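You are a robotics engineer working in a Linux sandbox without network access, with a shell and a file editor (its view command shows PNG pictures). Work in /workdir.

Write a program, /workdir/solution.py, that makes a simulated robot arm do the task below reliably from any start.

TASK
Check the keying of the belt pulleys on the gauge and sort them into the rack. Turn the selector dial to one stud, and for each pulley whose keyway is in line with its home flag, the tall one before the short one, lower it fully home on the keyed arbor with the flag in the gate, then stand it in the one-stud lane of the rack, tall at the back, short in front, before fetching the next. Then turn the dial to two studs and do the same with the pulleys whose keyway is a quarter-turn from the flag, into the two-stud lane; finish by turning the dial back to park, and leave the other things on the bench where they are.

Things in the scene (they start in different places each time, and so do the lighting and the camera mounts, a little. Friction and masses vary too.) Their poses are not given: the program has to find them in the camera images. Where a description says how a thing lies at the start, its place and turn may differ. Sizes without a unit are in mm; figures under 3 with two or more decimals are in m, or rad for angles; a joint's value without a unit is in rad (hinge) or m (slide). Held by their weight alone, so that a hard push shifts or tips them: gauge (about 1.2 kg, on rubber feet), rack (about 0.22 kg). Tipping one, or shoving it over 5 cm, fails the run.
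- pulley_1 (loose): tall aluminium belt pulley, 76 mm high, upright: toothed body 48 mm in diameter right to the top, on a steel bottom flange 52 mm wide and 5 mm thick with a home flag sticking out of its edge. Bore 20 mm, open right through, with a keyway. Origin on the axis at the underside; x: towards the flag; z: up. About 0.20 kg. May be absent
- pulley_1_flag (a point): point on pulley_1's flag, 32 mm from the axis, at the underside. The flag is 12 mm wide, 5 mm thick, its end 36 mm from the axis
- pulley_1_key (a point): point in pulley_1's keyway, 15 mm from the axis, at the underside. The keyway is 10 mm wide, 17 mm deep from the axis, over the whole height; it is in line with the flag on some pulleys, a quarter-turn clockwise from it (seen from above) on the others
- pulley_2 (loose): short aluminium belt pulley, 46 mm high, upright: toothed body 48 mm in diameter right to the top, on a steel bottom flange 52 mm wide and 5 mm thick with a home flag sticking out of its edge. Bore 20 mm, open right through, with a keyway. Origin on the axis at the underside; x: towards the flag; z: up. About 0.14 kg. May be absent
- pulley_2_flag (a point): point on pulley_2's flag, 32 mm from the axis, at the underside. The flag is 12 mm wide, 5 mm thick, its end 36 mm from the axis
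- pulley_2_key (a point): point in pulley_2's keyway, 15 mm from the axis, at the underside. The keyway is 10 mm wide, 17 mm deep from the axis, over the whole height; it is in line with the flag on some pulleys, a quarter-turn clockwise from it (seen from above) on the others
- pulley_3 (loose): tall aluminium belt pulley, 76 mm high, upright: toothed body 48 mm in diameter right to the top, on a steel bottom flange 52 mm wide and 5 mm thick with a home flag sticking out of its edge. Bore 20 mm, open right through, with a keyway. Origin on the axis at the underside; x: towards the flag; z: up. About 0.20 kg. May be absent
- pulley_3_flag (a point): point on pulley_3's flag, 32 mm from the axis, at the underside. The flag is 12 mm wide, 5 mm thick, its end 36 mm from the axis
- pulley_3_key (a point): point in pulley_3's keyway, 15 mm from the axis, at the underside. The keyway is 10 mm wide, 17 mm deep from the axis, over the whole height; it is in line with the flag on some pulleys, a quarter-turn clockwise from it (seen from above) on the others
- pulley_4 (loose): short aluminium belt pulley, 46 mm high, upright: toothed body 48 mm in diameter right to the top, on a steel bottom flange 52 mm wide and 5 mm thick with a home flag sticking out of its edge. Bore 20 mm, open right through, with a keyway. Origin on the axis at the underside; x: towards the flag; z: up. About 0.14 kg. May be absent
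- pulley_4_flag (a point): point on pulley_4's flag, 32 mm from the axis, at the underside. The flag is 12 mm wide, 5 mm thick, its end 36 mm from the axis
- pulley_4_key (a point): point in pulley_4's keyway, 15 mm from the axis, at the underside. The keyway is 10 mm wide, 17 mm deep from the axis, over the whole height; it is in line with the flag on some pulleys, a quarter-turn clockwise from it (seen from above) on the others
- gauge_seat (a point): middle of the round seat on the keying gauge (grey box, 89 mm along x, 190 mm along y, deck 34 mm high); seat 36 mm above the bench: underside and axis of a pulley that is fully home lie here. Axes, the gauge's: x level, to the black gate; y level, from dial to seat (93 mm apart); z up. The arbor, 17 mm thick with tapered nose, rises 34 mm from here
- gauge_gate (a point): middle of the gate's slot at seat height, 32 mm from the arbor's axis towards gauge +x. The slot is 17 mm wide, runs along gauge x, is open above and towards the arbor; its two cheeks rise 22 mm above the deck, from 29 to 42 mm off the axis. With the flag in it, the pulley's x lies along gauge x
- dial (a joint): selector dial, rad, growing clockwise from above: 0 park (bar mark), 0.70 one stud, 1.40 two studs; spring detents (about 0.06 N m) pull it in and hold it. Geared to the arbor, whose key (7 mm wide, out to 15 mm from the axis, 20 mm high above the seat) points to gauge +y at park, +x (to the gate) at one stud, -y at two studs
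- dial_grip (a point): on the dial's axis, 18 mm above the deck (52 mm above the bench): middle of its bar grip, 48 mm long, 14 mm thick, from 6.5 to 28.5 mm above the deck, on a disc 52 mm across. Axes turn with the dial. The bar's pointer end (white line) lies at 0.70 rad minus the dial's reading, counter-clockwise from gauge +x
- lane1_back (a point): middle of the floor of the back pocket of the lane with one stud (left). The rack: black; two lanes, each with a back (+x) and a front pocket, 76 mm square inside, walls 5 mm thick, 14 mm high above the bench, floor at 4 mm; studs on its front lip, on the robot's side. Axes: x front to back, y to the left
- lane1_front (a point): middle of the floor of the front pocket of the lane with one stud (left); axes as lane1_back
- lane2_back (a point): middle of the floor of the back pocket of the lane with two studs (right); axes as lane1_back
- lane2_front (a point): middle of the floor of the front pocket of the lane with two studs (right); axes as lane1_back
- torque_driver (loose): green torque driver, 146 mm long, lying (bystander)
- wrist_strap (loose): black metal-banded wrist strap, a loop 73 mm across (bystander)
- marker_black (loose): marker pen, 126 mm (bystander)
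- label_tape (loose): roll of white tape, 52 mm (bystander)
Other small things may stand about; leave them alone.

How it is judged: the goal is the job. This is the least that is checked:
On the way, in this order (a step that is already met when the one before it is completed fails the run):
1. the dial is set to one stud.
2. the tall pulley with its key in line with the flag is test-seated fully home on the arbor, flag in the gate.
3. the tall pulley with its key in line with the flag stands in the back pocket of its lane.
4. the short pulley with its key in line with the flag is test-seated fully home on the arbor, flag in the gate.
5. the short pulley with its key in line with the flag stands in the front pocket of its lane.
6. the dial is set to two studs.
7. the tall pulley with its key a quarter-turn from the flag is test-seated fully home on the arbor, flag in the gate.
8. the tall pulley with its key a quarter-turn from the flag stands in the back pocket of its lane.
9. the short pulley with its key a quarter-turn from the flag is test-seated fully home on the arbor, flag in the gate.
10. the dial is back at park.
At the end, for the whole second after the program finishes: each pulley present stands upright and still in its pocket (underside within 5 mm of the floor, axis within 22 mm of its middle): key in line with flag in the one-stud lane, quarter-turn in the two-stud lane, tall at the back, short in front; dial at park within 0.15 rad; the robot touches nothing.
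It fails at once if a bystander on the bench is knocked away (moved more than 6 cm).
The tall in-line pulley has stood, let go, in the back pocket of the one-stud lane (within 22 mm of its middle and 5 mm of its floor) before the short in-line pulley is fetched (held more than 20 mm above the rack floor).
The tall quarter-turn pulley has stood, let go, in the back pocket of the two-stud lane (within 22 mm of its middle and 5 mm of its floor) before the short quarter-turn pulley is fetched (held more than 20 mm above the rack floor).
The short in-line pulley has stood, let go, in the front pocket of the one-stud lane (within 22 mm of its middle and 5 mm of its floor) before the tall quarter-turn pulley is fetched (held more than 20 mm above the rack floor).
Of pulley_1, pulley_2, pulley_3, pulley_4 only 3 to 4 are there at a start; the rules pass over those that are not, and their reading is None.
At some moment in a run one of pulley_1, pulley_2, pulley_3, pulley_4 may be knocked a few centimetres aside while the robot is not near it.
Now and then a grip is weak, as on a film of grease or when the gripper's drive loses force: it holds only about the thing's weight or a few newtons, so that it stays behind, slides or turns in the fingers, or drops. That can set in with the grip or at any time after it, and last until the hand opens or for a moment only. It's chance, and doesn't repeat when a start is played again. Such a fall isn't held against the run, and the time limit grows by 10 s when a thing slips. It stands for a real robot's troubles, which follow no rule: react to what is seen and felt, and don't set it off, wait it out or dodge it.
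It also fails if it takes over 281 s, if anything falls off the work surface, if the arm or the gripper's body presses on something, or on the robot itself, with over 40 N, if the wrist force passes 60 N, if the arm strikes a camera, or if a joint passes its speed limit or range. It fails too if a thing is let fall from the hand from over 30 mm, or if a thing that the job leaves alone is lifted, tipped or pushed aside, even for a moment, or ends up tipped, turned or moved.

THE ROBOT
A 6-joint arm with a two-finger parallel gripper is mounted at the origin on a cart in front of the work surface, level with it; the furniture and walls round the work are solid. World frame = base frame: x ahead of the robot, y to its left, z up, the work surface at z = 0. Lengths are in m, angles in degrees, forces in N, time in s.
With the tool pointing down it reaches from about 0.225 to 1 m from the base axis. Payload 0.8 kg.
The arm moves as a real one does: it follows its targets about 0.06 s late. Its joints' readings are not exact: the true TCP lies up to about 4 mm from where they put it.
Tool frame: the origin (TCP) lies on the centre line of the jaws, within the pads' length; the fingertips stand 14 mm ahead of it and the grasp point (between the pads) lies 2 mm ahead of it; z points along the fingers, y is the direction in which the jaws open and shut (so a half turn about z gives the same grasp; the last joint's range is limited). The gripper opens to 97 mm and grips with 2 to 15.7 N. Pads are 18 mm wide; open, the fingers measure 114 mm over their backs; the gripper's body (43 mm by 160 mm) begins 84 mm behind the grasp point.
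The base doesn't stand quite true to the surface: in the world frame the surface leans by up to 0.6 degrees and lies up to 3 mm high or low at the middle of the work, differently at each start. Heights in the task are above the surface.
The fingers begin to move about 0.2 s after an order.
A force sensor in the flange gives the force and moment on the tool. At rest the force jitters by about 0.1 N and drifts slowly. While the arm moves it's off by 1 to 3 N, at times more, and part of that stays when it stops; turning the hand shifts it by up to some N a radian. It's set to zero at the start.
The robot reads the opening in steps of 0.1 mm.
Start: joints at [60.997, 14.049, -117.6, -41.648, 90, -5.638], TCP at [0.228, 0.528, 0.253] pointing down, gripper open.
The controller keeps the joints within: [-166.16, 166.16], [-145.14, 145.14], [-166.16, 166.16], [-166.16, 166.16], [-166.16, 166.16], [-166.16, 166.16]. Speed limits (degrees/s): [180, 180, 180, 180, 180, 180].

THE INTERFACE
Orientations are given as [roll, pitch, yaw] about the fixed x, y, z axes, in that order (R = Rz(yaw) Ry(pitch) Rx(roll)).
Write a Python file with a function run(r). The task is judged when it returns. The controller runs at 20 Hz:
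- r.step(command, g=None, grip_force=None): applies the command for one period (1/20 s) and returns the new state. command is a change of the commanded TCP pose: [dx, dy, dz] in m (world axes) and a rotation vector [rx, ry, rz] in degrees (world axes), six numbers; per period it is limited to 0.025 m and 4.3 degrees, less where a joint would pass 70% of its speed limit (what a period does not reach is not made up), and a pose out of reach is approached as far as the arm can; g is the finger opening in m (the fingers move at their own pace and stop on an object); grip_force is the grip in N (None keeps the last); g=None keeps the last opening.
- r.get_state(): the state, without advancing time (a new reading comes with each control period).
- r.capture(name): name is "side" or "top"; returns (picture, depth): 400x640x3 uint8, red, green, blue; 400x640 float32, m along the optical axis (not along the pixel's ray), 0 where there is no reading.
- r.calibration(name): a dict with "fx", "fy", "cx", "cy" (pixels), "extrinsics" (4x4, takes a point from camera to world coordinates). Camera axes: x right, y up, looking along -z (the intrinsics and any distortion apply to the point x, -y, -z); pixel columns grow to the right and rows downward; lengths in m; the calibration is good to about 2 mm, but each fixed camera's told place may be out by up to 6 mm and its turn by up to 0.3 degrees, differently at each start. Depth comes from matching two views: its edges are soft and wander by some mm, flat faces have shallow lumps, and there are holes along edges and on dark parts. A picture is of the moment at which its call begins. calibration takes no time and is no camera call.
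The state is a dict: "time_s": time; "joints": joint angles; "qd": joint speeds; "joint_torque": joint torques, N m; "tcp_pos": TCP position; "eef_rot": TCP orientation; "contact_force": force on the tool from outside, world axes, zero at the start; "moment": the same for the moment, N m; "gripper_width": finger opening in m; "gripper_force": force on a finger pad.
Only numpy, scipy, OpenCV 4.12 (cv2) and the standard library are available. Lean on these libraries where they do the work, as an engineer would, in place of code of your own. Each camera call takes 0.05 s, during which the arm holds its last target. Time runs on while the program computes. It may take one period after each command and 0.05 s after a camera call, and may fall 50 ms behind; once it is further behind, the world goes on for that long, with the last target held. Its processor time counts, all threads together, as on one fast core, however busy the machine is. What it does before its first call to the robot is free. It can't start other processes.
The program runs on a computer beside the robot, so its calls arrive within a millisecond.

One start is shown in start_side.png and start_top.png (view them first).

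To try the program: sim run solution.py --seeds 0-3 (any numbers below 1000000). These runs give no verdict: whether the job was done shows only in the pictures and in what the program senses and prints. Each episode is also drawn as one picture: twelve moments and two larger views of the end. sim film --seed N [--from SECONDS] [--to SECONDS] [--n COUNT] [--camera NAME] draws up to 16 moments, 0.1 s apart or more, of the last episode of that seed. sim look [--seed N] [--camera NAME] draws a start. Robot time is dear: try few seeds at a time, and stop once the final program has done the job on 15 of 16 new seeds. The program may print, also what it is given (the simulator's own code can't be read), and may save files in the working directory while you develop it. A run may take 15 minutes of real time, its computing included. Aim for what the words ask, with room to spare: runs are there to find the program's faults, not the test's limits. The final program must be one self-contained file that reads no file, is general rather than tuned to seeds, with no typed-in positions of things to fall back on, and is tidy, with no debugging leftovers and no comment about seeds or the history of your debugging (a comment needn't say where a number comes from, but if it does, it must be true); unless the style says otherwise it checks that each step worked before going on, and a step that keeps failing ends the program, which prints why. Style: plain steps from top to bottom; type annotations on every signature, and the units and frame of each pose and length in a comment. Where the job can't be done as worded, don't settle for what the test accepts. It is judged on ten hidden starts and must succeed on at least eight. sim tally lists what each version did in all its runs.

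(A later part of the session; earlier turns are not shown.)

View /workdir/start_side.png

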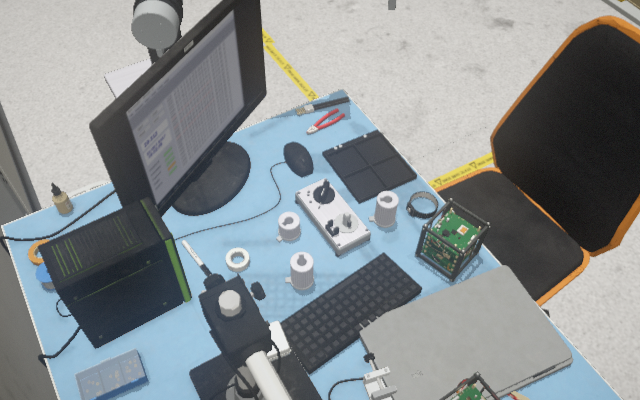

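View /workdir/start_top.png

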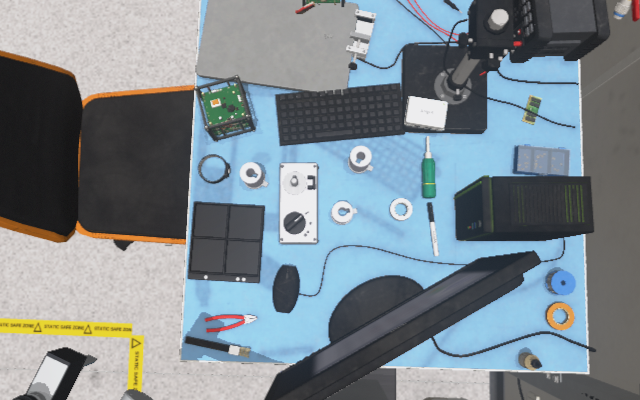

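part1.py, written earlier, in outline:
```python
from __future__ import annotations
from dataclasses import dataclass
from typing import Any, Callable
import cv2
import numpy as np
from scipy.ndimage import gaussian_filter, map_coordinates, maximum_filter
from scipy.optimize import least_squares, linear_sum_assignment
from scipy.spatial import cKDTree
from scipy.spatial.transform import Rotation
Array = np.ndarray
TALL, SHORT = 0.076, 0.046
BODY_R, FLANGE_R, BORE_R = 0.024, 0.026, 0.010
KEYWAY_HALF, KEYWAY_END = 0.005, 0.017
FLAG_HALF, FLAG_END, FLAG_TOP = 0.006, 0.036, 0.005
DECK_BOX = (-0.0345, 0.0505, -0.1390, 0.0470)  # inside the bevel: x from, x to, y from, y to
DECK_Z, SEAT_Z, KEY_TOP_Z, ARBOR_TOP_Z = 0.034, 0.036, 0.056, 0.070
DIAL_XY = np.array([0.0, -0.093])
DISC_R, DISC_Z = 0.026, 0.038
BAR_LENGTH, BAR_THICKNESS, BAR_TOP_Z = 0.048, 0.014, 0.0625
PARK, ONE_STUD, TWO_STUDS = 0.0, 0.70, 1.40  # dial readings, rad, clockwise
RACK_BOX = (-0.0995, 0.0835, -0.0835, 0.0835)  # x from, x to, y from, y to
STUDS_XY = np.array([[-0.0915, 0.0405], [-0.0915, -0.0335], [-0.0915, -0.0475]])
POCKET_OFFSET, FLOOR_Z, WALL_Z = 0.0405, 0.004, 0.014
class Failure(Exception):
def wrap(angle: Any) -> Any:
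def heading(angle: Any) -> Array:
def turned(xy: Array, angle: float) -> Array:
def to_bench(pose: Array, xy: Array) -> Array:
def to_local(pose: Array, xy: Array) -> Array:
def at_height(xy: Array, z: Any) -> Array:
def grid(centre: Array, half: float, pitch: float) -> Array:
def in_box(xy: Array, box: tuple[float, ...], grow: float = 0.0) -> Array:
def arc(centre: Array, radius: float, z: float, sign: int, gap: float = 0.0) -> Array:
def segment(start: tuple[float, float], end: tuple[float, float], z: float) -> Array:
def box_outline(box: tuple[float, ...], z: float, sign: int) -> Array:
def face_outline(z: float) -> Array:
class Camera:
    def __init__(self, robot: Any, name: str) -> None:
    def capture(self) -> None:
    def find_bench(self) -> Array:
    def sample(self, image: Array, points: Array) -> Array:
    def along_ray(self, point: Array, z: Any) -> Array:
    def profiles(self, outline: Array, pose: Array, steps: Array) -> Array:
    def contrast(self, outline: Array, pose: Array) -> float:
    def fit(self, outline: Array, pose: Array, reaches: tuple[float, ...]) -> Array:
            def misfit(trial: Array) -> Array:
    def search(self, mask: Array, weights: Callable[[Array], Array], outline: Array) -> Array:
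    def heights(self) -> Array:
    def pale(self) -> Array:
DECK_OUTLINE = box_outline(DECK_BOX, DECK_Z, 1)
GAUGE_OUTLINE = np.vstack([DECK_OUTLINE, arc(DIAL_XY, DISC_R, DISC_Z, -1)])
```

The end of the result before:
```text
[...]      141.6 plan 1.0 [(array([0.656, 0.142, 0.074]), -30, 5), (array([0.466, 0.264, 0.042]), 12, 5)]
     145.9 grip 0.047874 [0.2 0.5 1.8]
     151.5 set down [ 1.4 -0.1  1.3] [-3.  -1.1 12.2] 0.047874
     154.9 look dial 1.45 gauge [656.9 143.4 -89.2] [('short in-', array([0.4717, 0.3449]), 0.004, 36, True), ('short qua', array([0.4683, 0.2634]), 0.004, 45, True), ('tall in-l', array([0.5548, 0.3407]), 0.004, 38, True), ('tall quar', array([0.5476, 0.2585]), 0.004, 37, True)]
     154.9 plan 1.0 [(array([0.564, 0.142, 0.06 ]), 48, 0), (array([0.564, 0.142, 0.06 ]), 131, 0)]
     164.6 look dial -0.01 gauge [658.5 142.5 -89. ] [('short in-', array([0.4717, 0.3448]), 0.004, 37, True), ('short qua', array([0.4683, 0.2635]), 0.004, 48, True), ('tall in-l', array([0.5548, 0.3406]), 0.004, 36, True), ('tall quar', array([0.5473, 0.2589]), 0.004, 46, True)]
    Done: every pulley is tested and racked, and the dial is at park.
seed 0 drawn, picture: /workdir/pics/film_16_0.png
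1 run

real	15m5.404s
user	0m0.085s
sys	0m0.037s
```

```bash
cd /workdir; ls -la --time-style=full-iso logs pics/film_16_0.png devsol.py
```

View /workdir/pics/film_16_0.png

```bash
cd /workdir; time sim film --seed 0 --from 19 --to 24 --n 12 --camera side
```

```text
-rw-r--r-- 1 agent agent   44635 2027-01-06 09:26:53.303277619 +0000 devsol.py
-rw-r--r-- 1 agent agent 1111317 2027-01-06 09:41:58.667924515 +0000 pics/film_16_0.png

logs:
total 65544
drwxr-xr-x 2 agent agent     4096 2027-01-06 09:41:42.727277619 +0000 .
drwxr-xr-x 5 agent agent     4096 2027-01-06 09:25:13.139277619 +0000 ..
-rw-r--r-- 1 agent agent 67108864 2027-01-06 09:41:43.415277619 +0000 r_1799228502718.pkl
```

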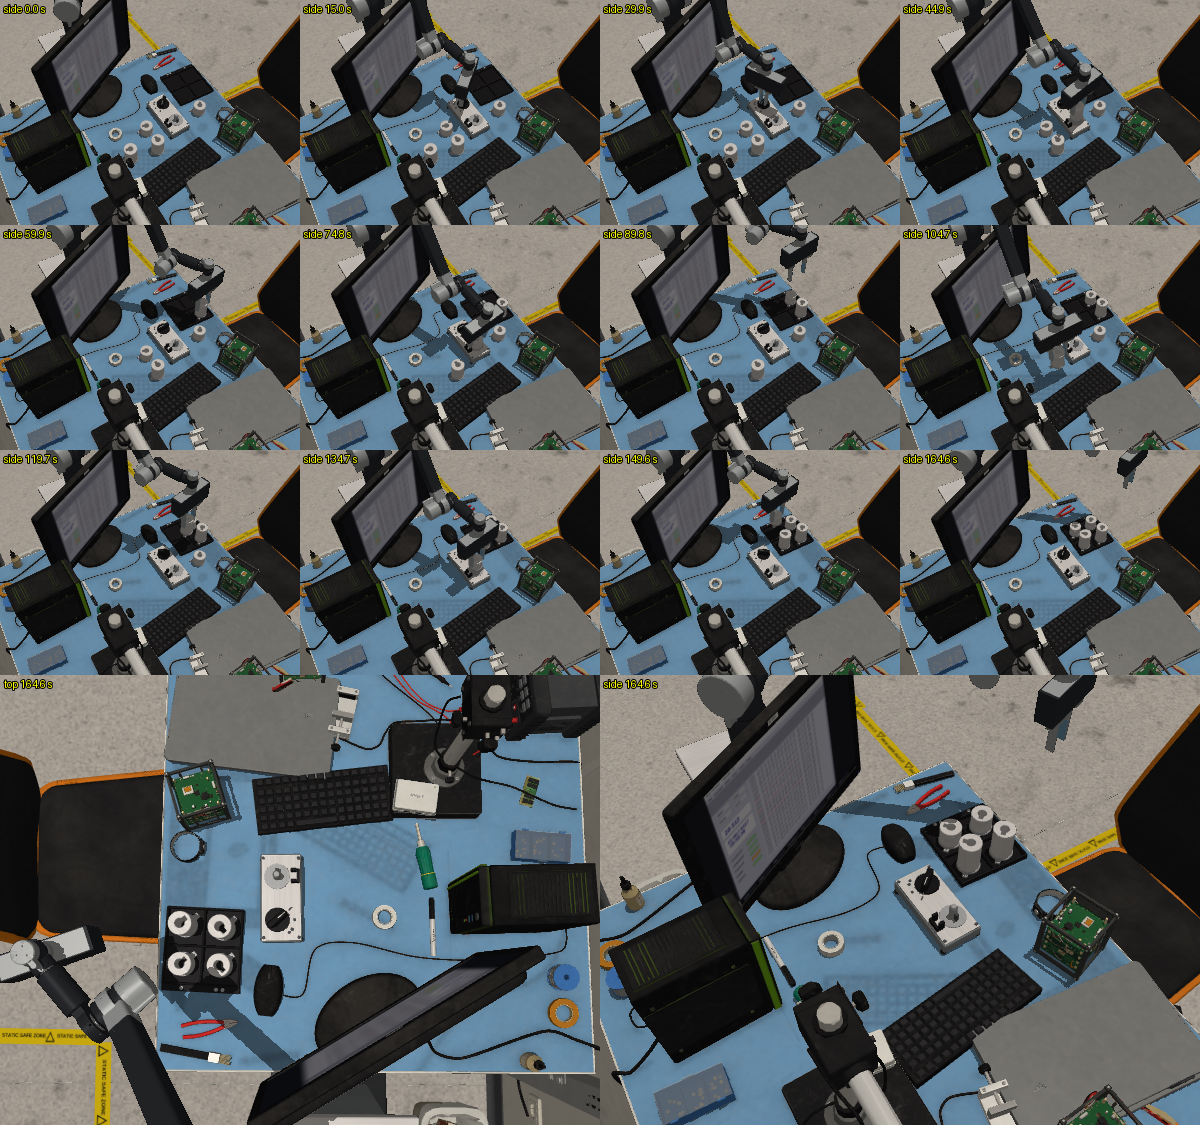

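```text
picture: /workdir/pics/part_0_0.png

real	0m12.276s
user	0m0.098s
sys	0m0.024s
```

View /workdir/pics/part_0_0.png

```bash
cd /workdir; cat > salv.py <<'E'
import pickle,glob,numpy as np
np.set_printoptions(suppress=True,linewidth=200)
u=pickle._Unpickler(open('logs/r_1799228502718.pkl','rb'))
try: u.load()
except Exception as e: print(type(e))
L=[v for v in u.memo.values() if isinstance(v,list) and len(v)>1000][0]
C=[v for v in u.memo.values() if isinstance(v,tuple) and len(v)==3 and isinstance(v[1],str) and v[1] in('top','side')]
print(len(L),len(C))
pickle.dump(dict(log=L,caps=C),open('logs/first.pk','wb'))
for s in L:
    t=s['time_s']
    if 6.0<t<8.2 or 20<t<23.2 or 44.2<t<47: print(round(t,2),(s['tcp_pos']*1000).round(1),s['eef_rot'].round(1),s['contact_force'].round(1),s['moment'].round(2),round(s['gripper_width']*1000,1),round(s['gripper_force'],1),(np.array(s['c'][:3])*1000).round(2))
E
python3 salv.py; uptime; sim tally
```

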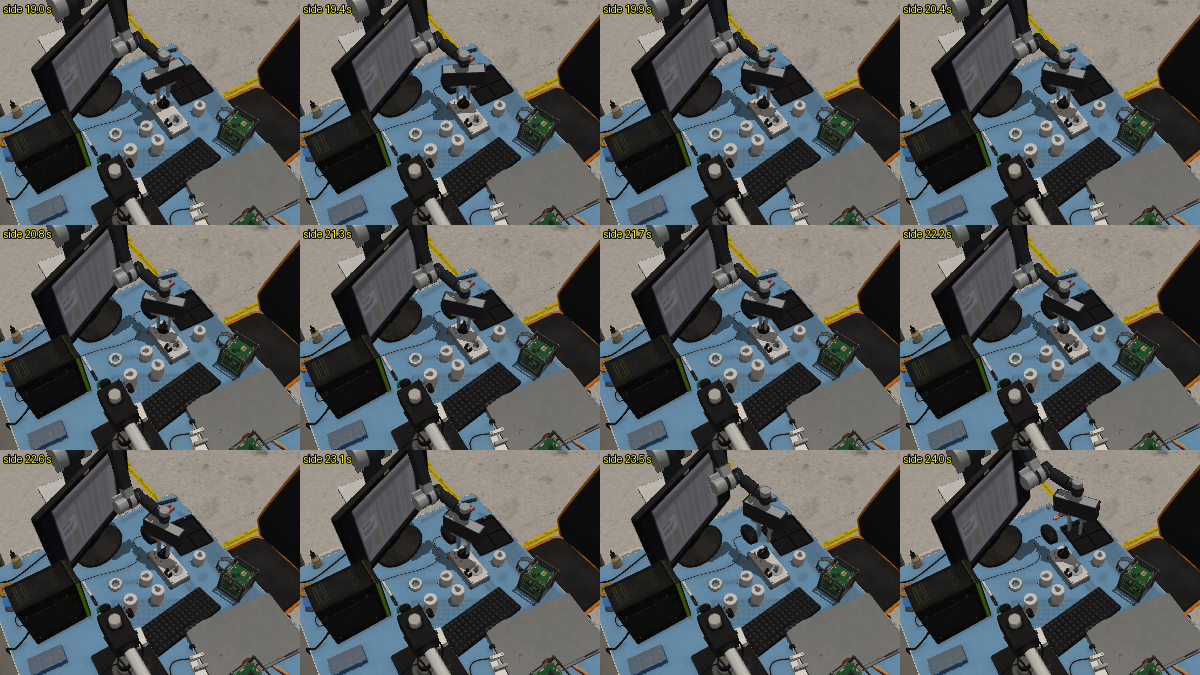

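```text
<class 'EOFError'>
3150 36
6.02 [560.9 141.3  66.2] [-179.9    0.2  -48.4] [  4.9 -12.2   0.4] [-0.42 -0.17 -0.13] 56.0 0.0 [-0.    0.01 -2.  ]
6.07 [560.9 141.3  64.2] [-179.9    0.2  -48.4] [  5.1 -12.2   0.6] [-0.41 -0.17 -0.13] 56.0 0.0 [-0.    0.01 -2.  ]
6.12 [560.7 141.3  62.3] [-180.     0.2  -48.4] [  5.  -12.4  -0.2] [-0.42 -0.18 -0.13] 56.0 0.0 [0. 0. 0.]
6.17 [560.4 141.3  61.3] [180.    0.2 -48.4] [  4.7 -12.5   0.2] [-0.42 -0.17 -0.14] 56.0 0.0 [0. 0. 0.]
6.22 [560.5 141.3  61.4] [180.    0.2 -48.4] [  5.2 -12.7   0.4] [-0.42 -0.18 -0.13] 56.0 0.0 [0. 0. 0.]
6.27 [560.5 141.3  61.4] [180.    0.2 -48.4] [  5.2 -12.9   0.3] [-0.42 -0.18 -0.12] 56.0 0.0 [0. 0. 0.]
6.32 [560.5 141.3  61.4] [180.    0.2 -48.4] [  5.3 -12.7   0.2] [-0.42 -0.17 -0.14] 56.0 0.0 [0. 0. 0.]
6.37 [560.5 141.3  61.4] [180.    0.2 -48.4] [  5.2 -12.7   0.3] [-0.44 -0.18 -0.14] 56.0 0.0 [0. 0. 0.]
6.42 [560.5 141.3  61.4] [180.    0.2 -48.4] [  5.3 -12.5   0.1] [-0.41 -0.19 -0.14] 56.0 0.0 [0. 0. 0.]
6.47 [560.5 141.3  61.4] [180.    0.2 -48.4] [  5.1 -12.6   0.4] [-0.42 -0.18 -0.14] 56.0 0.0 [0. 0. 0.]
6.52 [560.5 141.3  61.4] [180.    0.2 -48.4] [  5.2 -12.6   0.2] [-0.42 -0.18 -0.15] 56.0 0.0 [0. 0. 0.]
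6.57 [560.5 141.3  61.4] [180.    0.2 -48.4] [  5.2 -12.8   0.1] [-0.43 -0.18 -0.13] 56.0 0.0 [0. 0. 0.]
6.62 [560.5 141.3  61.4] [180.    0.2 -48.4] [  5.2 -12.3   0.3] [-0.41 -0.19 -0.15] 56.0 0.0 [0. 0. 0.]
6.67 [560.5 141.3  61.4] [180.    0.2 -48.4] [  5.2 -12.7   0.2] [-0.42 -0.18 -0.12] 56.0 0.0 [0. 0. 0.]
6.72 [560.5 141.3  61.4] [180.    0.2 -48.4] [  5.  -12.7   0.2] [-0.43 -0.18 -0.13] 56.0 0.0 [0. 0. 0.]
6.77 [560.5 141.3  61.4] [180.    0.2 -48.4] [  5.2 -12.7   0.3] [-0.43 -0.18 -0.13] 52.8 0.0 [0. 0. 0.]
6.82 [560.5 141.3  61.4] [180.    0.2 -48.4] [  5.3 -12.5   0.1] [-0.41 -0.18 -0.14] 46.9 0.0 [0. 0. 0.]
6.87 [560.5 141.3  61.4] [180.    0.2 -48.4] [  5.1 -12.6   0.1] [-0.42 -0.18 -0.15] 40.0 0.0 [0. 0. 0.]
6.92 [560.5 141.3  61.4] [180.    0.2 -48.4] [  5.1 -12.7   0.2] [-0.43 -0.17 -0.14] 32.7 0.0 [0. 0. 0.]
6.97 [560.5 141.3  61.4] [180.    0.2 -48.4] [  4.2 -12.2   1.3] [-0.49  0.02 -0.14] 25.5 0.8 [0. 0. 0.]
7.02 [560.  140.8  61.2] [179.9   0.2 -48.4] [ -0.7 -15.9   6.3] [-1.09  0.91 -0.15] 23.7 3.1 [0. 0. 0.]
7.07 [559.9 140.7  61.1] [179.9   0.2 -48.4] [ -0.  -15.9   6.3] [-1.09  0.85 -0.15] 23.5 3.0 [0. 0. 0.]
7.12 [559.9 140.7  61.1] [179.9   0.2 -48.4] [  0.  -15.9   6.1] [-1.09  0.84 -0.16] 23.5 3.0 [0. 0. 0.]
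7.17 [559.9 140.7  61.1] [179.9   0.2 -48.4] [ -0.  -15.8   6.2] [-1.09  0.84 -0.15] 23.5 3.0 [0. 0. 0.]
7.22 [559.9 140.7  61.1] [179.9   0.2 -48.4] [ -0.1 -15.9   6.1] [-1.09  0.82 -0.16] 23.5 3.0 [0. 0. 0.]
7.27 [559.9 140.7  61.1] [179.9   0.2 -48.4] [ -0.3 -15.8   6. ] [-1.1   0.82 -0.15] 23.5 3.0 [-0.37 -0.33 -0.  ]
7.32 [559.6 140.5  61. ] [179.8   0.1 -48.4] [  1.1 -16.6   6.1] [-1.23  0.68 -0.14] 22.8 3.0 [-0.88 -0.78 -0.  ]
7.37 [558.9 140.   60.7] [179.7   0.1 -48.4] [  2.  -17.6   5.6] [-1.44  0.47 -0.12] 21.0 3.0 [-1.06 -0.94 -0.  ]
7.42 [557.8 139.5  60.3] [179.7  -0.  -48.4] [  2.6 -19.    4.4] [-1.65  0.26 -0.12] 18.6 3.0 [-0.88 -0.78 -0.  ]
7.47 [556.7 139.2  60.2] [179.6  -0.  -48.4] [  3.2 -19.3   4.1] [-1.7   0.21 -0.14] 16.0 3.0 [-0.37 -0.33 -0.  ]
7.52 [556.1 139.2  60.2] [179.6  -0.  -48.3] [  4.9 -17.8   2.9] [-1.43 -0.07 -0.15] 14.0 3.0 [0. 0. 0.]
7.57 [556.1 139.2  60.3] [179.7  -0.  -48.3] [  5.2 -17.8   1.8] [-1.44 -0.12 -0.15] 14.0 3.0 [0. 0. 0.]
7.62 [556.1 139.2  60.3] [179.7  -0.  -48.3] [  5.1 -17.6   1.9] [-1.43 -0.1  -0.16] 14.0 3.0 [0. 0. 0.]
7.67 [556.1 139.2  60.3] [179.7  -0.  -48.3] [  5.2 -17.6   1.4] [-1.43 -0.1  -0.15] 14.0 3.0 [0. 0. 0.]
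7.72 [556.1 139.2  60.3] [179.7  -0.  -48.3] [  5.4 -17.6   1.7] [-1.43 -0.11 -0.17] 14.0 3.0 [0. 0. 0.]
7.77 [556.1 139.2  60.3] [179.7  -0.  -48.3] [  5.3 -17.8   1.7] [-1.43 -0.09 -0.15] 14.0 3.0 [0. 0. 0.]
7.82 [556.1 139.2  60.3] [179.7  -0.  -48.3] [  5.2 -17.5   1.7] [-1.44 -0.09 -0.16] 14.0 3.0 [0. 0. 0.]
7.87 [556.1 139.2  60.3] [179.7  -0.  -48.3] [  5.2 -17.7   1.6] [-1.44 -0.11 -0.16] 14.0 3.0 [0. 0. 0.]
7.92 [556.1 139.2  60.3] [179.7  -0.  -48.3] [  5.1 -17.4   1.7] [-1.44 -0.1  -0.14] 14.0 3.0 [0. 0. 0.]
7.97 [556.1 139.2  60.3] [179.7  -0.  -48.3] [  5.1 -17.7   1.6] [-1.44 -0.1  -0.16] 14.0 3.0 [0. 0. 0.]
8.02 [556.1 139.2  60.3] [179.7  -0.  -48.3] [  4.9 -18.    2.2] [-1.48 -0.01 -0.19] 13.9 15.7 [0. 0. 0.]
8.07 [556.1 139.2  60.2] [179.7  -0.  -48.4] [  4.8 -17.9   2.1] [-1.47 -0.02 -0.19] 13.9 15.7 [0. 0. 0.]
8.12 [556.1 139.2  60.3] [179.7  -0.  -48.3] [  4.8 -17.8   2.1] [-1.49 -0.01 -0.19] 13.9 15.7 [0. 0. 0.]
8.17 [556.1 139.2  60.2] [179.7  -0.  -48.4] [  4.8 -17.9   2.1] [-1.49 -0.02 -0.19] 13.9 15.7 [0. 0. 0.]
20.02 [556.  137.5  88.8] [-179.9    0.2  -48.4] [  4.9 -12.3  -0.2] [-0.43 -0.17 -0.14] 36.0 0.0 [0. 0. 0.]
20.07 [555.9 137.5  88.1] [-179.9    0.3  -48.4] [  5.3 -12.4  -0.2] [-0.41 -0.19 -0.13] 36.0 0.0 [0. 0. 0.]
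20.12 [555.9 137.4  87.7] [-180.     0.3  -48.4] [  4.8 -12.4   0.2] [-0.42 -0.17 -0.12] 36.0 0.0 [0. 0. 0.]
20.17 [556.5 137.5  87.5] [-180.     0.2  -48.5] [  4.6 -12.7   0.3] [-0.43 -0.14 -0.12] 36.0 0.0 [ 1.39  0.56 -0.47]
20.22 [557.9 137.7  87.2] [-179.9    0.2  -48.5] [  4.5 -12.8   0.2] [-0.41 -0.17 -0.15] 36.0 0.0 [0. 0. 0.]
20.27 [558.7 137.8  87. ] [-179.9    0.2  -48.5] [  5.  -12.7  -0.2] [-0.41 -0.17 -0.13] 36.0 0.0 [0. 0. 0.]
20.32 [558.9 137.8  86.8] [-179.9    0.2  -48.5] [  4.9 -12.8   0.1] [-0.45 -0.16 -0.13] 36.0 0.0 [0. 0. 0.]
20.37 [558.9 137.8  86.7] [-179.9    0.2  -48.5] [  4.6 -12.9   0.2] [-0.43 -0.16 -0.14] 36.0 0.0 [0. 0. 0.]
20.42 [558.9 137.7  86.7] [-179.9    0.2  -48.5] [  4.7 -12.8   0.1] [-0.43 -0.17 -0.14] 36.0 0.0 [0. 0. 0.]
20.47 [558.9 137.8  86.6] [-179.9    0.2  -48.5] [  4.7 -12.9   0.5] [-0.43 -0.17 -0.14] 36.0 0.0 [-0.01  0.01 -2.5 ]
20.52 [559.4 137.8  85.3] [-179.8    0.1  -48.5] [  4.5 -12.8   0.8] [-0.42 -0.18 -0.12] 36.0 0.0 [-0.01  0.01 -2.5 ]
20.57 [559.6 137.8  82.7] [-179.8    0.1  -48.5] [  4.9 -12.5   0.3] [-0.42 -0.17 -0.14] 36.0 0.0 [-0.01  0.01 -2.5 ]
20.62 [559.7 137.9  79.8] [-179.8    0.1  -48.5] [  5.3 -12.6  -0.1] [-0.42 -0.17 -0.14] 36.0 0.0 [-0.01  0.01 -2.5 ]
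20.67 [559.9 137.9  77. ] [-179.9    0.1  -48.5] [  5.2 -12.5  -0.2] [-0.41 -0.17 -0.14] 36.0 0.0 [-0.01  0.01 -2.5 ]
20.72 [560.1 137.9  74.4] [-179.9    0.1  -48.5] [  4.9 -12.7  -0. ] [-0.43 -0.18 -0.14] 36.0 0.0 [-0.01  0.01 -2.5 ]
20.77 [560.3 138.   72. ] [-179.8    0.1  -48.5] [  4.5 -12.7   0.2] [-0.43 -0.16 -0.13] 36.0 0.0 [-0.01  0.01 -2.5 ]
20.82 [560.4 138.3  69.6] [-179.8    0.1  -48.5] [  4.7 -12.8   0.3] [-0.43 -0.16 -0.14] 36.0 0.0 [-0.01  0.01 -2.5 ]
20.87 [560.6 138.6  67.2] [-179.8    0.1  -48.5] [  5.  -12.6   0.2] [-0.42 -0.17 -0.14] 36.0 0.0 [-0.01  0.01 -2.5 ]
20.92 [560.6 138.8  64.9] [-179.8    0.1  -48.4] [  4.4 -12.7  -0.4] [-0.43 -0.16 -0.13] 36.0 0.0 [-0.    0.01 -1.5 ]
20.97 [560.5 138.9  63.1] [-179.8    0.1  -48.4] [  5.2 -12.9  -0.3] [-0.42 -0.17 -0.14] 36.0 0.0 [0. 0. 0.]
21.02 [560.4 138.9  62.6] [-179.9    0.1  -48.4] [  4.8 -12.4   0.4] [-0.42 -0.17 -0.13] 36.0 0.0 [0. 0. 0.]
21.07 [560.4 139.   62.6] [-179.8    0.1  -48.4] [  4.9 -12.7   0.4] [-0.43 -0.18 -0.14] 36.0 0.0 [0. 0. 0.]
21.12 [560.4 139.1  62.6] [-179.8    0.1  -48.4] [  5.3 -12.3   0.4] [-0.42 -0.2  -0.13] 36.0 0.0 [0. 0. 0.]
21.17 [559.9 139.   62.4] [-179.9    0.1  -48.4] [  5.2 -12.6   0.6] [-0.42 -0.17 -0.14] 36.0 0.0 [0. 0. 0.]
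21.22 [559.4 139.   62.1] [-179.9    0.2  -48.4] [  5.6 -12.8   0.7] [-0.41 -0.17 -0.14] 36.0 0.0 [0. 0. 0.]
21.27 [559.  138.9  61.9] [-180.     0.2  -48.4] [  5.3 -12.4   0.4] [-0.42 -0.18 -0.14] 36.0 0.0 [0. 0. 0.]
21.32 [558.8 138.9  61.8] [-180.     0.2  -48.4] [  5.  -12.1  -0.1] [-0.42 -0.17 -0.13] 32.8 0.0 [0. 0. 0.]
21.37 [558.6 138.9  61.7] [-180.     0.2  -48.4] [  5.1 -12.3   0.4] [-0.42 -0.17 -0.13] 26.9 0.0 [0. 0. 0.]
21.42 [558.5 138.9  61.7] [180.    0.2 -48.4] [  5.1 -12.2   0.4] [-0.42 -0.18 -0.13] 20.0 0.0 [0. 0. 0.]
21.47 [558.  138.1  61.5] [179.9   0.1 -48.4] [  1.3 -15.1   8.1] [-0.94  0.49 -0.23] 13.9 15.7 [0. 0. 0.]
21.52 [558.  138.1  61.5] [179.9   0.1 -48.5] [  3.2 -15.3   5.1] [-0.97  0.19 -0.24] 13.9 15.7 [0. 0. 0.]
21.57 [558.  138.1  61.5] [179.9   0.1 -48.5] [  3.5 -15.    5. ] [-0.98  0.21 -0.22] 13.9 15.7 [0. 0. 0.]
21.62 [558.  138.1  61.5] [179.9   0.1 -48.5] [  3.2 -15.1   5. ] [-0.97  0.22 -0.2 ] 13.9 15.7 [0. 0. 0.]
21.67 [558.  138.1  61.5] [179.9   0.1 -48.9] [  3.1 -15.1   5.1] [-1.    0.27 -0.04] 13.9 15.7 [0. 0. 0.]
21.72 [558.  138.1  61.5] [179.9   0.1 -50. ] [  1.7 -16.2   6.7] [-1.13  0.5  -0.04] 13.9 15.7 [0. 0. 0.]
21.77 [557.9 138.   61.4] [179.8   0.1 -51.6] [ -0.3 -16.1   8.9] [-1.22  0.92 -0.05] 13.9 15.7 [0. 0. 0.]
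21.82 [557.8 137.9  61.4] [179.8   0.  -53.7] [ -2.1 -17.2  10.9] [-1.31  1.31 -0.03] 13.9 15.7 [0. 0. 0.]
21.87 [557.7 137.8  61.4] [179.8   0.  -56.2] [ -3.8 -18.3  14.5] [-1.4   1.55 -0.03] 13.9 15.7 [0. 0. 0.]
21.92 [557.5 137.8  61.3] [179.8  -0.  -59.1] [ -6.6 -18.8  17.9] [-1.52  1.95 -0.02] 13.9 15.7 [0. 0. 0.]
21.97 [557.4 137.7  61.3] [179.8  -0.  -62.2] [ -9.5 -19.6  20.8] [-1.65  2.39 -0.02] 13.9 15.7 [0. 0. 0.]
22.02 [557.3 137.6  61.3] [179.8  -0.1 -64.6] [-10.3 -20.4  22.9] [-1.72  2.6  -0.06] 13.9 15.8 [ 0.11 -0.48 -1.9 ]
22.07 [557.2 137.6  61.3] [179.8  -0.1 -65.1] [-10.2 -20.7  21.7] [-1.73  2.64 -0.05] 13.9 15.8 [0. 0. 0.]
22.12 [557.2 137.6  61.3] [179.8  -0.1 -65.2] [ -9.6 -20.7  20.3] [-1.72  2.5  -0.06] 13.9 15.8 [0. 0. 0.]
22.17 [557.2 137.5  61.3] [179.8  -0.1 -65.3] [ -9.9 -20.6  20.3] [-1.72  2.5  -0.06] 13.9 15.8 [0. 0. 0.]
22.22 [557.2 137.6  61.3] [179.8  -0.1 -65.3] [ -9.7 -20.6  20.3] [-1.71  2.49 -0.06] 13.9 15.8 [0. 0. 0.]
22.27 [557.2 137.6  61.3] [179.8  -0.1 -65.3] [ -9.8 -20.4  20.4] [-1.71  2.5  -0.05] 13.9 15.8 [0. 0. 0.]
22.32 [557.2 137.6  61.3] [179.8  -0.1 -65.3] [ -9.9 -20.5  20.3] [-1.71  2.51 -0.05] 13.9 15.8 [0. 0. 0.]
22.37 [557.2 137.6  61.3] [179.8  -0.1 -65.3] [ -9.7 -20.3  20.5] [-1.7   2.5  -0.04] 13.9 15.8 [0. 0. 0.]
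22.42 [557.2 137.6  61.3] [179.8  -0.1 -65.3] [ -9.8 -20.6  20.4] [-1.7   2.51 -0.06] 13.9 15.8 [0. 0. 0.]
22.47 [557.2 138.2  61.2] [179.9   0.1 -65.3] [  2.4 -13.9   0.3] [-0.45 -0.08 -0.15] 17.2 0.0 [0. 0. 0.]
22.52 [557.3 138.2  61.2] [179.9   0.1 -65.3] [  3.8 -13.3   0.2] [-0.43 -0.13 -0.14] 23.0 0.0 [0. 0. 0.]
22.57 [557.2 138.3  61.2] [179.9   0.1 -65.3] [  3.5 -14.3   0. ] [-0.46 -0.11 -0.16] 29.9 0.0 [0. 0. 0.]
22.62 [557.2 138.4  61.2] [179.9   0.1 -65.3] [  3.3 -14.4  -0.1] [-0.47 -0.12 -0.15] 33.8 0.0 [0. 0. 0.]
22.67 [557.2 138.4  61.2] [179.9   0.1 -65.3] [  3.2 -14.6  -0.2] [-0.48 -0.12 -0.14] 35.2 0.0 [0. 0. 0.]
22.72 [557.2 138.5  61.2] [179.9   0.2 -65.3] [  3.5 -14.5  -0.1] [-0.48 -0.13 -0.15] 35.8 0.0 [0. 0. 0.]
22.77 [557.1 138.5  61. ] [179.9   0.2 -65.3] [  3.3 -14.4   0.1] [-0.48 -0.1  -0.14] 36.0 0.0 [0. 0. 0.]
22.82 [557.  138.5  60.6] [179.9   0.2 -65.3] [  3.8 -13.8  -0.4] [-0.47 -0.12 -0.15] 36.0 0.0 [0. 0. 0.]
22.87 [556.9 138.5  60.5] [179.9   0.2 -65.3] [  3.7 -13.9  -0.1] [-0.48 -0.12 -0.15] 36.0 0.0 [ 0.   -0.01  1.29]
22.92 [556.8 138.5  60.4] [179.8   0.2 -65.3] [  3.7 -14.1   0.6] [-0.47 -0.13 -0.15] 36.0 0.0 [ 0.01 -0.02  3.64]
22.97 [555.3 138.3  60.6] [179.4   0.3 -65.3] [  2.9 -14.6  -1.4] [-0.48 -0.12 -0.14] 36.0 0.0 [ 0.01 -0.03  5.62]
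23.02 [554.5 138.2  64.3] [179.2   0.4 -65.3] [  2.5 -13.7  -1.6] [-0.48 -0.09 -0.14] 36.0 0.0 [ 0.02 -0.04  7.24]
23.07 [554.9 138.3  71.6] [179.2   0.4 -65.3] [  2.4 -14.3  -0. ] [-0.48 -0.11 -0.13] 36.0 0.0 [ 0.02 -0.04  8.5 ]
23.12 [555.5 138.4  80.6] [179.3   0.4 -65.3] [  2.9 -13.7  -0.9] [-0.48 -0.11 -0.12] 36.0 0.0 [ 0.02 -0.05  9.4 ]
23.17 [555.9 138.4  90.5] [179.4   0.4 -65.3] [  2.5 -13.7  -0.9] [-0.47 -0.11 -0.13] 36.0 0.0 [ 0.02 -0.05  9.94]
44.25 [652.9 140.9 127.8] [-179.6    5.    12.4] [ 4.4 -2.8 -0.9] [ 0.28  0.15 -0.06] 48.8 15.7 [-0.05  0.05 -0.43]
44.3 [652.9 140.9 127.4] [-179.6    5.    12.4] [ 3.8 -2.4 -0.8] [ 0.36  0.21 -0.08] 48.8 15.7 [-0.06  0.06 -0.37]
44.35 [652.8 140.9 127. ] [-179.6    5.    12.4] [ 3.3 -2.1 -0.7] [ 0.43  0.27 -0.08] 48.8 15.7 [-0.11  0.09 -0.34]
44.4 [652.8 141.  126.8] [-179.6    4.9   12.4] [ 3.5 -1.8 -0.3] [ 0.49  0.29 -0.08] 48.8 15.7 [-0.15  0.12 -0.31]
44.45 [652.7 141.  126.5] [-179.6    4.9   12.4] [ 3.2 -1.3 -0.3] [ 0.55  0.31 -0.09] 48.8 15.7 [-0.14  0.14 -0.19]
44.5 [652.6 141.  126.4] [-179.6    4.9   12.4] [ 3.6 -1.4  0. ] [ 0.6   0.31 -0.1 ] 48.8 15.7 [-0.16  0.17 -0.19]
44.55 [652.5 141.  126.2] [-179.6    4.9   12.4] [ 3.6 -1.3  0. ] [ 0.63  0.33 -0.12] 48.8 15.7 [-0.13  0.16 -0.07]
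44.6 [652.5 141.  126.1] [-179.6    4.9   12.4] [ 3.5 -1.2  0. ] [ 0.66  0.32 -0.11] 48.8 15.7 [-0.14  0.17 -0.08]
44.65 [652.4 141.  126. ] [-179.6    4.9   12.4] [ 3.6 -1.5  0.1] [ 0.69  0.3  -0.09] 48.8 15.7 [-0.14  0.18 -0.08]
44.7 [652.  140.9 125.7] [-179.5    5.    12.4] [ 3.6 -0.7 -1.9] [ 0.72  0.24 -0.11] 48.8 15.7 [-0.14  0.16 -0.06]
44.75 [651.7 140.9 125.2] [-179.5    5.    12.4] [ 3.4 -0.7 -2.2] [ 0.73  0.21 -0.1 ] 48.8 15.7 [-0.14  0.22 -0.65]
44.8 [651.7 140.9 124.7] [-179.5    5.    12.4] [ 3.7 -0.7 -1.6] [ 0.79  0.22 -0.12] 48.8 15.7 [-0.16  0.22 -0.74]
44.85 [651.6 140.9 124. ] [-179.5    5.    12.3] [ 3.8  0.  -1.5] [ 0.84  0.23 -0.12] 48.8 15.7 [-0.13  0.22 -0.57]
44.9 [651.5 141.1 123.4] [-179.6    5.    12.3] [ 4.1 -0.6 -1.5] [ 0.74  0.17 -0.1 ] 48.8 15.7 [-0.14  0.27 -0.54]
44.95 [651.4 141.2 122.8] [-179.6    5.    12.3] [ 4.5 -1.2 -2.3] [ 0.6   0.12 -0.1 ] 48.8 15.7 [-0.11  0.22 -0.53]
45.0 [651.3 141.4 122.3] [-179.7    5.    12.3] [ 4.7 -1.9 -1.9] [ 0.47  0.09 -0.08] 48.8 15.7 [-0.08  0.17 -0.77]
45.05 [651.3 141.5 121.7] [-179.8    5.    12.3] [ 4.6 -2.9 -1.9] [ 0.34  0.04 -0.08] 48.8 15.7 [-0.06  0.12 -0.65]
45.1 [651.3 141.7 121. ] [-179.8    5.    12.3] [ 4.6 -3.  -2.4] [ 0.25 -0.   -0.07] 48.8 15.7 [-0.05  0.05 -0.67]
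45.15 [651.3 141.8 120.4] [-179.8    5.    12.3] [ 4.5 -3.5 -2.4] [ 0.16 -0.04 -0.07] 48.8 15.7 [-0.05  0.05 -0.8 ]
45.2 [651.3 141.9 119.7] [-179.8    5.    12.4] [ 5.  -3.9 -2.2] [ 0.09 -0.07 -0.04] 48.8 15.7 [-0.04  0.02 -0.8 ]
45.25 [651.2 142.  118.9] [-179.8    5.    12.4] [ 5.1 -3.7 -2.5] [ 0.   -0.1  -0.05] 48.8 15.7 [-0.    0.   -0.76]
45.3 [651.2 142.  118.1] [-179.8    5.    12.4] [ 4.9 -3.9 -2.7] [-0.04 -0.16 -0.06] 48.8 15.7 [-0.   0.  -0.8]
45.35 [651.2 142.1 117.3] [-179.8    5.    12.4] [ 5.2 -4.5 -2.4] [-0.1  -0.16 -0.03] 48.8 15.7 [-0.01  0.   -0.8 ]
45.4 [651.2 142.2 116.5] [-179.8    5.    12.4] [ 5.3 -4.4 -2.2] [-0.12 -0.17 -0.03] 48.8 15.7 [-0.   0.  -0.8]
45.45 [651.2 142.3 115.8] [-179.8    5.    12.4] [ 5.4 -4.7 -2.9] [-0.11 -0.22 -0.04] 48.8 15.7 [-0.    0.   -0.76]
45.5 [651.2 142.4 115. ] [-179.8    5.    12.4] [ 5.3 -4.8 -2.6] [-0.12 -0.24 -0.03] 48.8 15.7 [-0.   0.  -0.8]
45.55 [651.2 142.5 114.2] [-179.9    4.9   12.4] [ 5.4 -4.8 -2.7] [-0.12 -0.26 -0.04] 48.8 15.7 [-0.   0.  -0.8]
45.6 [651.1 142.6 113.5] [-179.9    4.9   12.4] [ 5.7 -4.4 -2.7] [-0.13 -0.26 -0.04] 48.8 15.7 [-0.   0.  -0.8]
45.65 [651.1 142.7 112.7] [-179.9    5.    12.4] [ 5.6 -4.2 -2.9] [-0.13 -0.26 -0.04] 48.8 15.7 [-0.   0.  -0.8]
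45.7 [651.1 142.7 111.8] [-179.9    5.    12.4] [ 5.5 -4.6 -2.2] [-0.16 -0.27 -0.04] 48.8 15.7 [-0.   0.  -0.8]
45.75 [651.  142.9 111. ] [-179.8    5.    12.4] [ 5.5 -4.1 -2.6] [-0.12 -0.26 -0.04] 48.8 15.7 [-0.    0.   -0.76]
45.8 [651.  143.  110.2] [-179.8    5.    12.4] [ 5.5 -4.8 -2.2] [-0.16 -0.25 -0.04] 48.8 15.7 [-0.   0.  -0.8]
45.85 [650.9 143.1 109.4] [-179.8    5.    12.4] [ 6.  -4.5 -2.4] [-0.13 -0.25 -0.05] 48.8 15.7 [-0.    0.   -0.75]
45.9 [650.9 143.2 108.7] [-179.8    5.    12.4] [ 5.9 -4.5 -2.6] [-0.13 -0.27 -0.05] 48.8 15.7 [-0.   0.  -0.8]
45.95 [650.9 143.2 107.9] [-179.8    5.    12.4] [ 5.8 -4.6 -2.8] [-0.14 -0.26 -0.04] 48.8 15.7 [-0.   0.  -0.8]
46.0 [650.9 143.3 107.1] [-179.7    5.    12.4] [ 5.7 -4.5 -2.7] [-0.13 -0.27 -0.04] 48.8 15.7 [-0.   0.  -0.8]
46.05 [650.9 143.3 106.3] [-179.7    5.    12.4] [ 5.8 -4.8 -2.8] [-0.13 -0.25 -0.04] 48.8 15.7 [-0.   0.  -0.8]
46.1 [650.9 143.3 105.5] [-179.7    5.    12.4] [ 5.3 -4.6 -2.4] [-0.15 -0.25 -0.05] 48.8 15.7 [-0.   0.  -0.8]
46.15 [650.8 143.4 104.7] [-179.7    5.    12.4] [ 5.7 -4.4 -2.4] [-0.14 -0.26 -0.04] 48.8 15.7 [-0.   0.  -0.8]
46.2 [650.8 143.4 103.9] [-179.7    5.    12.4] [ 5.8 -4.8 -2.6] [-0.15 -0.26 -0.05] 48.8 15.7 [-0.   0.  -0.8]
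46.25 [650.8 143.4 103.1] [-179.7    5.    12.4] [ 5.8 -4.3 -2.6] [-0.14 -0.27 -0.04] 48.8 15.7 [-0.   0.  -0.8]
46.3 [650.8 143.4 102.3] [-179.7    5.    12.4] [ 5.8 -4.6 -2.9] [-0.13 -0.26 -0.05] 48.8 15.7 [-0.   0.  -0.8]
46.35 [650.8 143.4 101.5] [-179.7    5.    12.4] [ 5.5 -4.7 -3. ] [-0.14 -0.25 -0.05] 48.8 15.7 [-0.   0.  -0.8]
46.4 [650.8 143.4 100.7] [-179.7    5.    12.4] [ 5.6 -4.2 -2.7] [-0.15 -0.25 -0.05] 48.8 15.7 [-0.   0.  -0.8]
46.45 [650.8 143.4  99.9] [-179.7    5.    12.4] [ 5.6 -4.1 -2.9] [-0.14 -0.26 -0.04] 48.8 15.7 [-0.   0.  -0.8]
46.5 [651.  143.5  99.3] [-179.7    4.9   12.4] [ 4.5 -4.5  0.7] [-0.21 -0.08 -0.05] 48.8 15.7 [-0.   0.  -0.8]
46.55 [651.4 143.5  99.3] [-179.7    4.8   12.4] [ 2.5 -4.9  5.9] [-0.29  0.51 -0.04] 48.8 15.7 [-0.03 -0.01  0.13]
46.6 [651.3 143.5  99.3] [-179.7    4.8   12.4] [ 2.1 -5.3  5.5] [-0.28  0.49 -0.05] 48.8 15.7 [-0.2  -0.04  0.3 ]
46.65 [651.3 143.5  99.3] [-179.7    4.8   12.4] [ 2.2 -5.1  5.7] [-0.29  0.48 -0.04] 48.8 15.7 [-0.23 -0.07  0.3 ]
46.7 [651.3 143.5  99.3] [-179.7    4.8   12.4] [ 2.3 -4.9  5.6] [-0.28  0.5  -0.04] 48.8 15.7 [-0.22 -0.06  0.3 ]
46.75 [651.3 143.5  99.3] [-179.7    4.8   12.4] [ 2.6 -4.9  5.7] [-0.27  0.45 -0.05] 48.8 15.7 [-0.21 -0.04  0.3 ]
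46.8 [651.3 143.5  99.2] [-179.7    4.8   12.4] [ 3.3 -4.7  6.9] [-0.25  0.31 -0.05] 48.8 15.7 [-0.18 -0.04  0.3 ]
46.85 [651.3 143.5  99.2] [-179.7    4.8   12.4] [ 3.3 -4.9  6.9] [-0.26  0.31 -0.04] 48.8 15.7 [-0.13 -0.03  0.3 ]
46.9 [651.3 143.5  99.2] [-179.7    4.8   12.4] [ 3.4 -5.   6.8] [-0.26  0.31 -0.05] 48.8 15.7 [-0.13 -0.04  0.3 ]
46.95 [651.3 143.5  99.2] [-179.7    4.8   12.4] [ 3.4 -4.8  6.8] [-0.27  0.32 -0.05] 48.8 15.7 [0. 0. 0.]
 10:08:16 up 59 min,  0 users,  load average: 0.00, 0.00, 0.12
version 1, grab.py: 2 runs, on seeds 0-1; peak wrist force 0 N, highest fall 0 mm, largest shift of a thing to be left alone 0 mm
version 2, grab.py: 12 runs, on seeds 2-13; peak wrist force 0 N, highest fall 0 mm, largest shift of a thing to be left alone 0 mm
version 3, ex1.py: 1 runs, on seeds 0; peak wrist force 0 N, highest fall 0 mm, largest shift of a thing to be left alone 0 mm
version 4, devsol.py: 1 runs, on seeds 0; peak wrist force 27 N, highest fall 0 mm, largest shift of a thing to be left alone 0 mm
The program as it stands hasn't run.
```

```bash
cd /workdir; rm logs/r_*.pkl; cat > ex2.py <<'E'
import numpy as np,time
def run(r):
    def T(name,f,n):
        t=time.time()
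        for _ in range(n): f()
        print(name,round((time.time()-t)/n,4))
    T('idle',lambda:r.step([0]*6),20)
    T('top',lambda:r.capture('top'),3)
    T('side',lambda:r.capture('side'),3)
    T('move',lambda:r.step([0.005,0,0,0,0,0]),20)
    T('state',lambda:r.get_state(),20)
E
time sim run ex2.py --seeds 0
```

```bash
cd /workdir; cat > dev4.py <<'E'
import pickle,glob,numpy as np,cv2
from part1 import *
np.set_printoptions(suppress=True,linewidth=200)
C=pickle.load(open('logs/first.pk','rb'))['caps']; d=pickle.load(open(sorted(glob.glob('data/g_*.pkl'))[0],'rb'))
class F:
    i=0
    def calibration(s,n): return d[n+'_cal']
    def capture(s,n):
        c=C[s.i]; s.i+=1; assert c[1]==n; return c[2]
f=F(); S=Scene(f); rows=[]
while f.i+4<=len(C):
    S.update(); print(round(C[f.i-1][0]),[round(np.degrees(p.key),1) for p in S.pulleys],[round(np.degrees(S.flag_direction(p)),1) for p in S.pulleys])
    row=[]
    for p in S.pulleys:
        for cam in(S.top,S.side):
            G=grid(p.xy,.03,.0003)[::-1,::-1]; im=cv2.cvtColor(cam.sample(cam.red,at_height(G,p.base+p.height)).astype('u1'),8)
            for q in to_bench(np.r_[0,0,p.key],face_outline(0)[:,:2]): cv2.circle(im,(int(100-q[1]/.0003),int(100-q[0]/.0003)),1,(0,0,255))
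            row.append(im)
    rows.append(np.hstack(row))
cv2.imwrite('pics/a.png',np.vstack(rows))
E
OPENBLAS_NUM_THREADS=1 python3 dev4.py
```

View /workdir/pics/a.png

```text
seed 0: ran (3.6 s)
  peaks (forces smoothed over 0.04 s; joint_speed as a share of its limit): {'wrist_N': 0.74, 'joint_speed': 0.05}
  printed:
    idle 0.0861
    top 1.9451
    side 0.7296
    move 0.0821
    state 0.0006
seed 0 drawn, picture: /workdir/pics/film_17_0.png
1 run

real	0m20.425s
user	0m0.030s
sys	0m0.008s
```

```text
26 [np.float64(-115.1), np.float64(145.1), np.float64(-107.6), np.float64(-170.9)] [np.float64(-111.1), np.float64(232.1), np.float64(-103.6), np.float64(-81.9)]
34 [np.float64(-109.5), np.float64(138.2), np.float64(-101.6), np.float64(-170.6)] [np.float64(-109.5), np.float64(231.2), np.float64(-101.6), np.float64(-82.6)]
50 [np.float64(-115.2), np.float64(138.0), np.float64(-87.3), np.float64(-170.6)] [np.float64(-111.2), np.float64(231.0), np.float64(-87.3), np.float64(-82.6)]
63 [np.float64(-109.4), np.float64(138.0), np.float64(-52.6), np.float64(-170.9)] [np.float64(-109.4), np.float64(231.0), np.float64(-50.6), np.float64(-81.9)]
77 [np.float64(-86.6), np.float64(137.9), np.float64(-52.3), np.float64(-170.6)] [np.float64(-86.6), np.float64(230.9), np.float64(-50.3), np.float64(-81.6)]
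91 [np.float64(-53.4), np.float64(138.2), np.float64(-52.2), np.float64(-170.7)] [np.float64(-50.4), np.float64(231.2), np.float64(-50.2), np.float64(-81.7)]
99 [np.float64(-43.4), np.float64(138.1), np.float64(-43.0), np.float64(-178.5)] [np.float64(-48.4), np.float64(231.1), np.float64(-49.0), np.float64(-82.5)]
```

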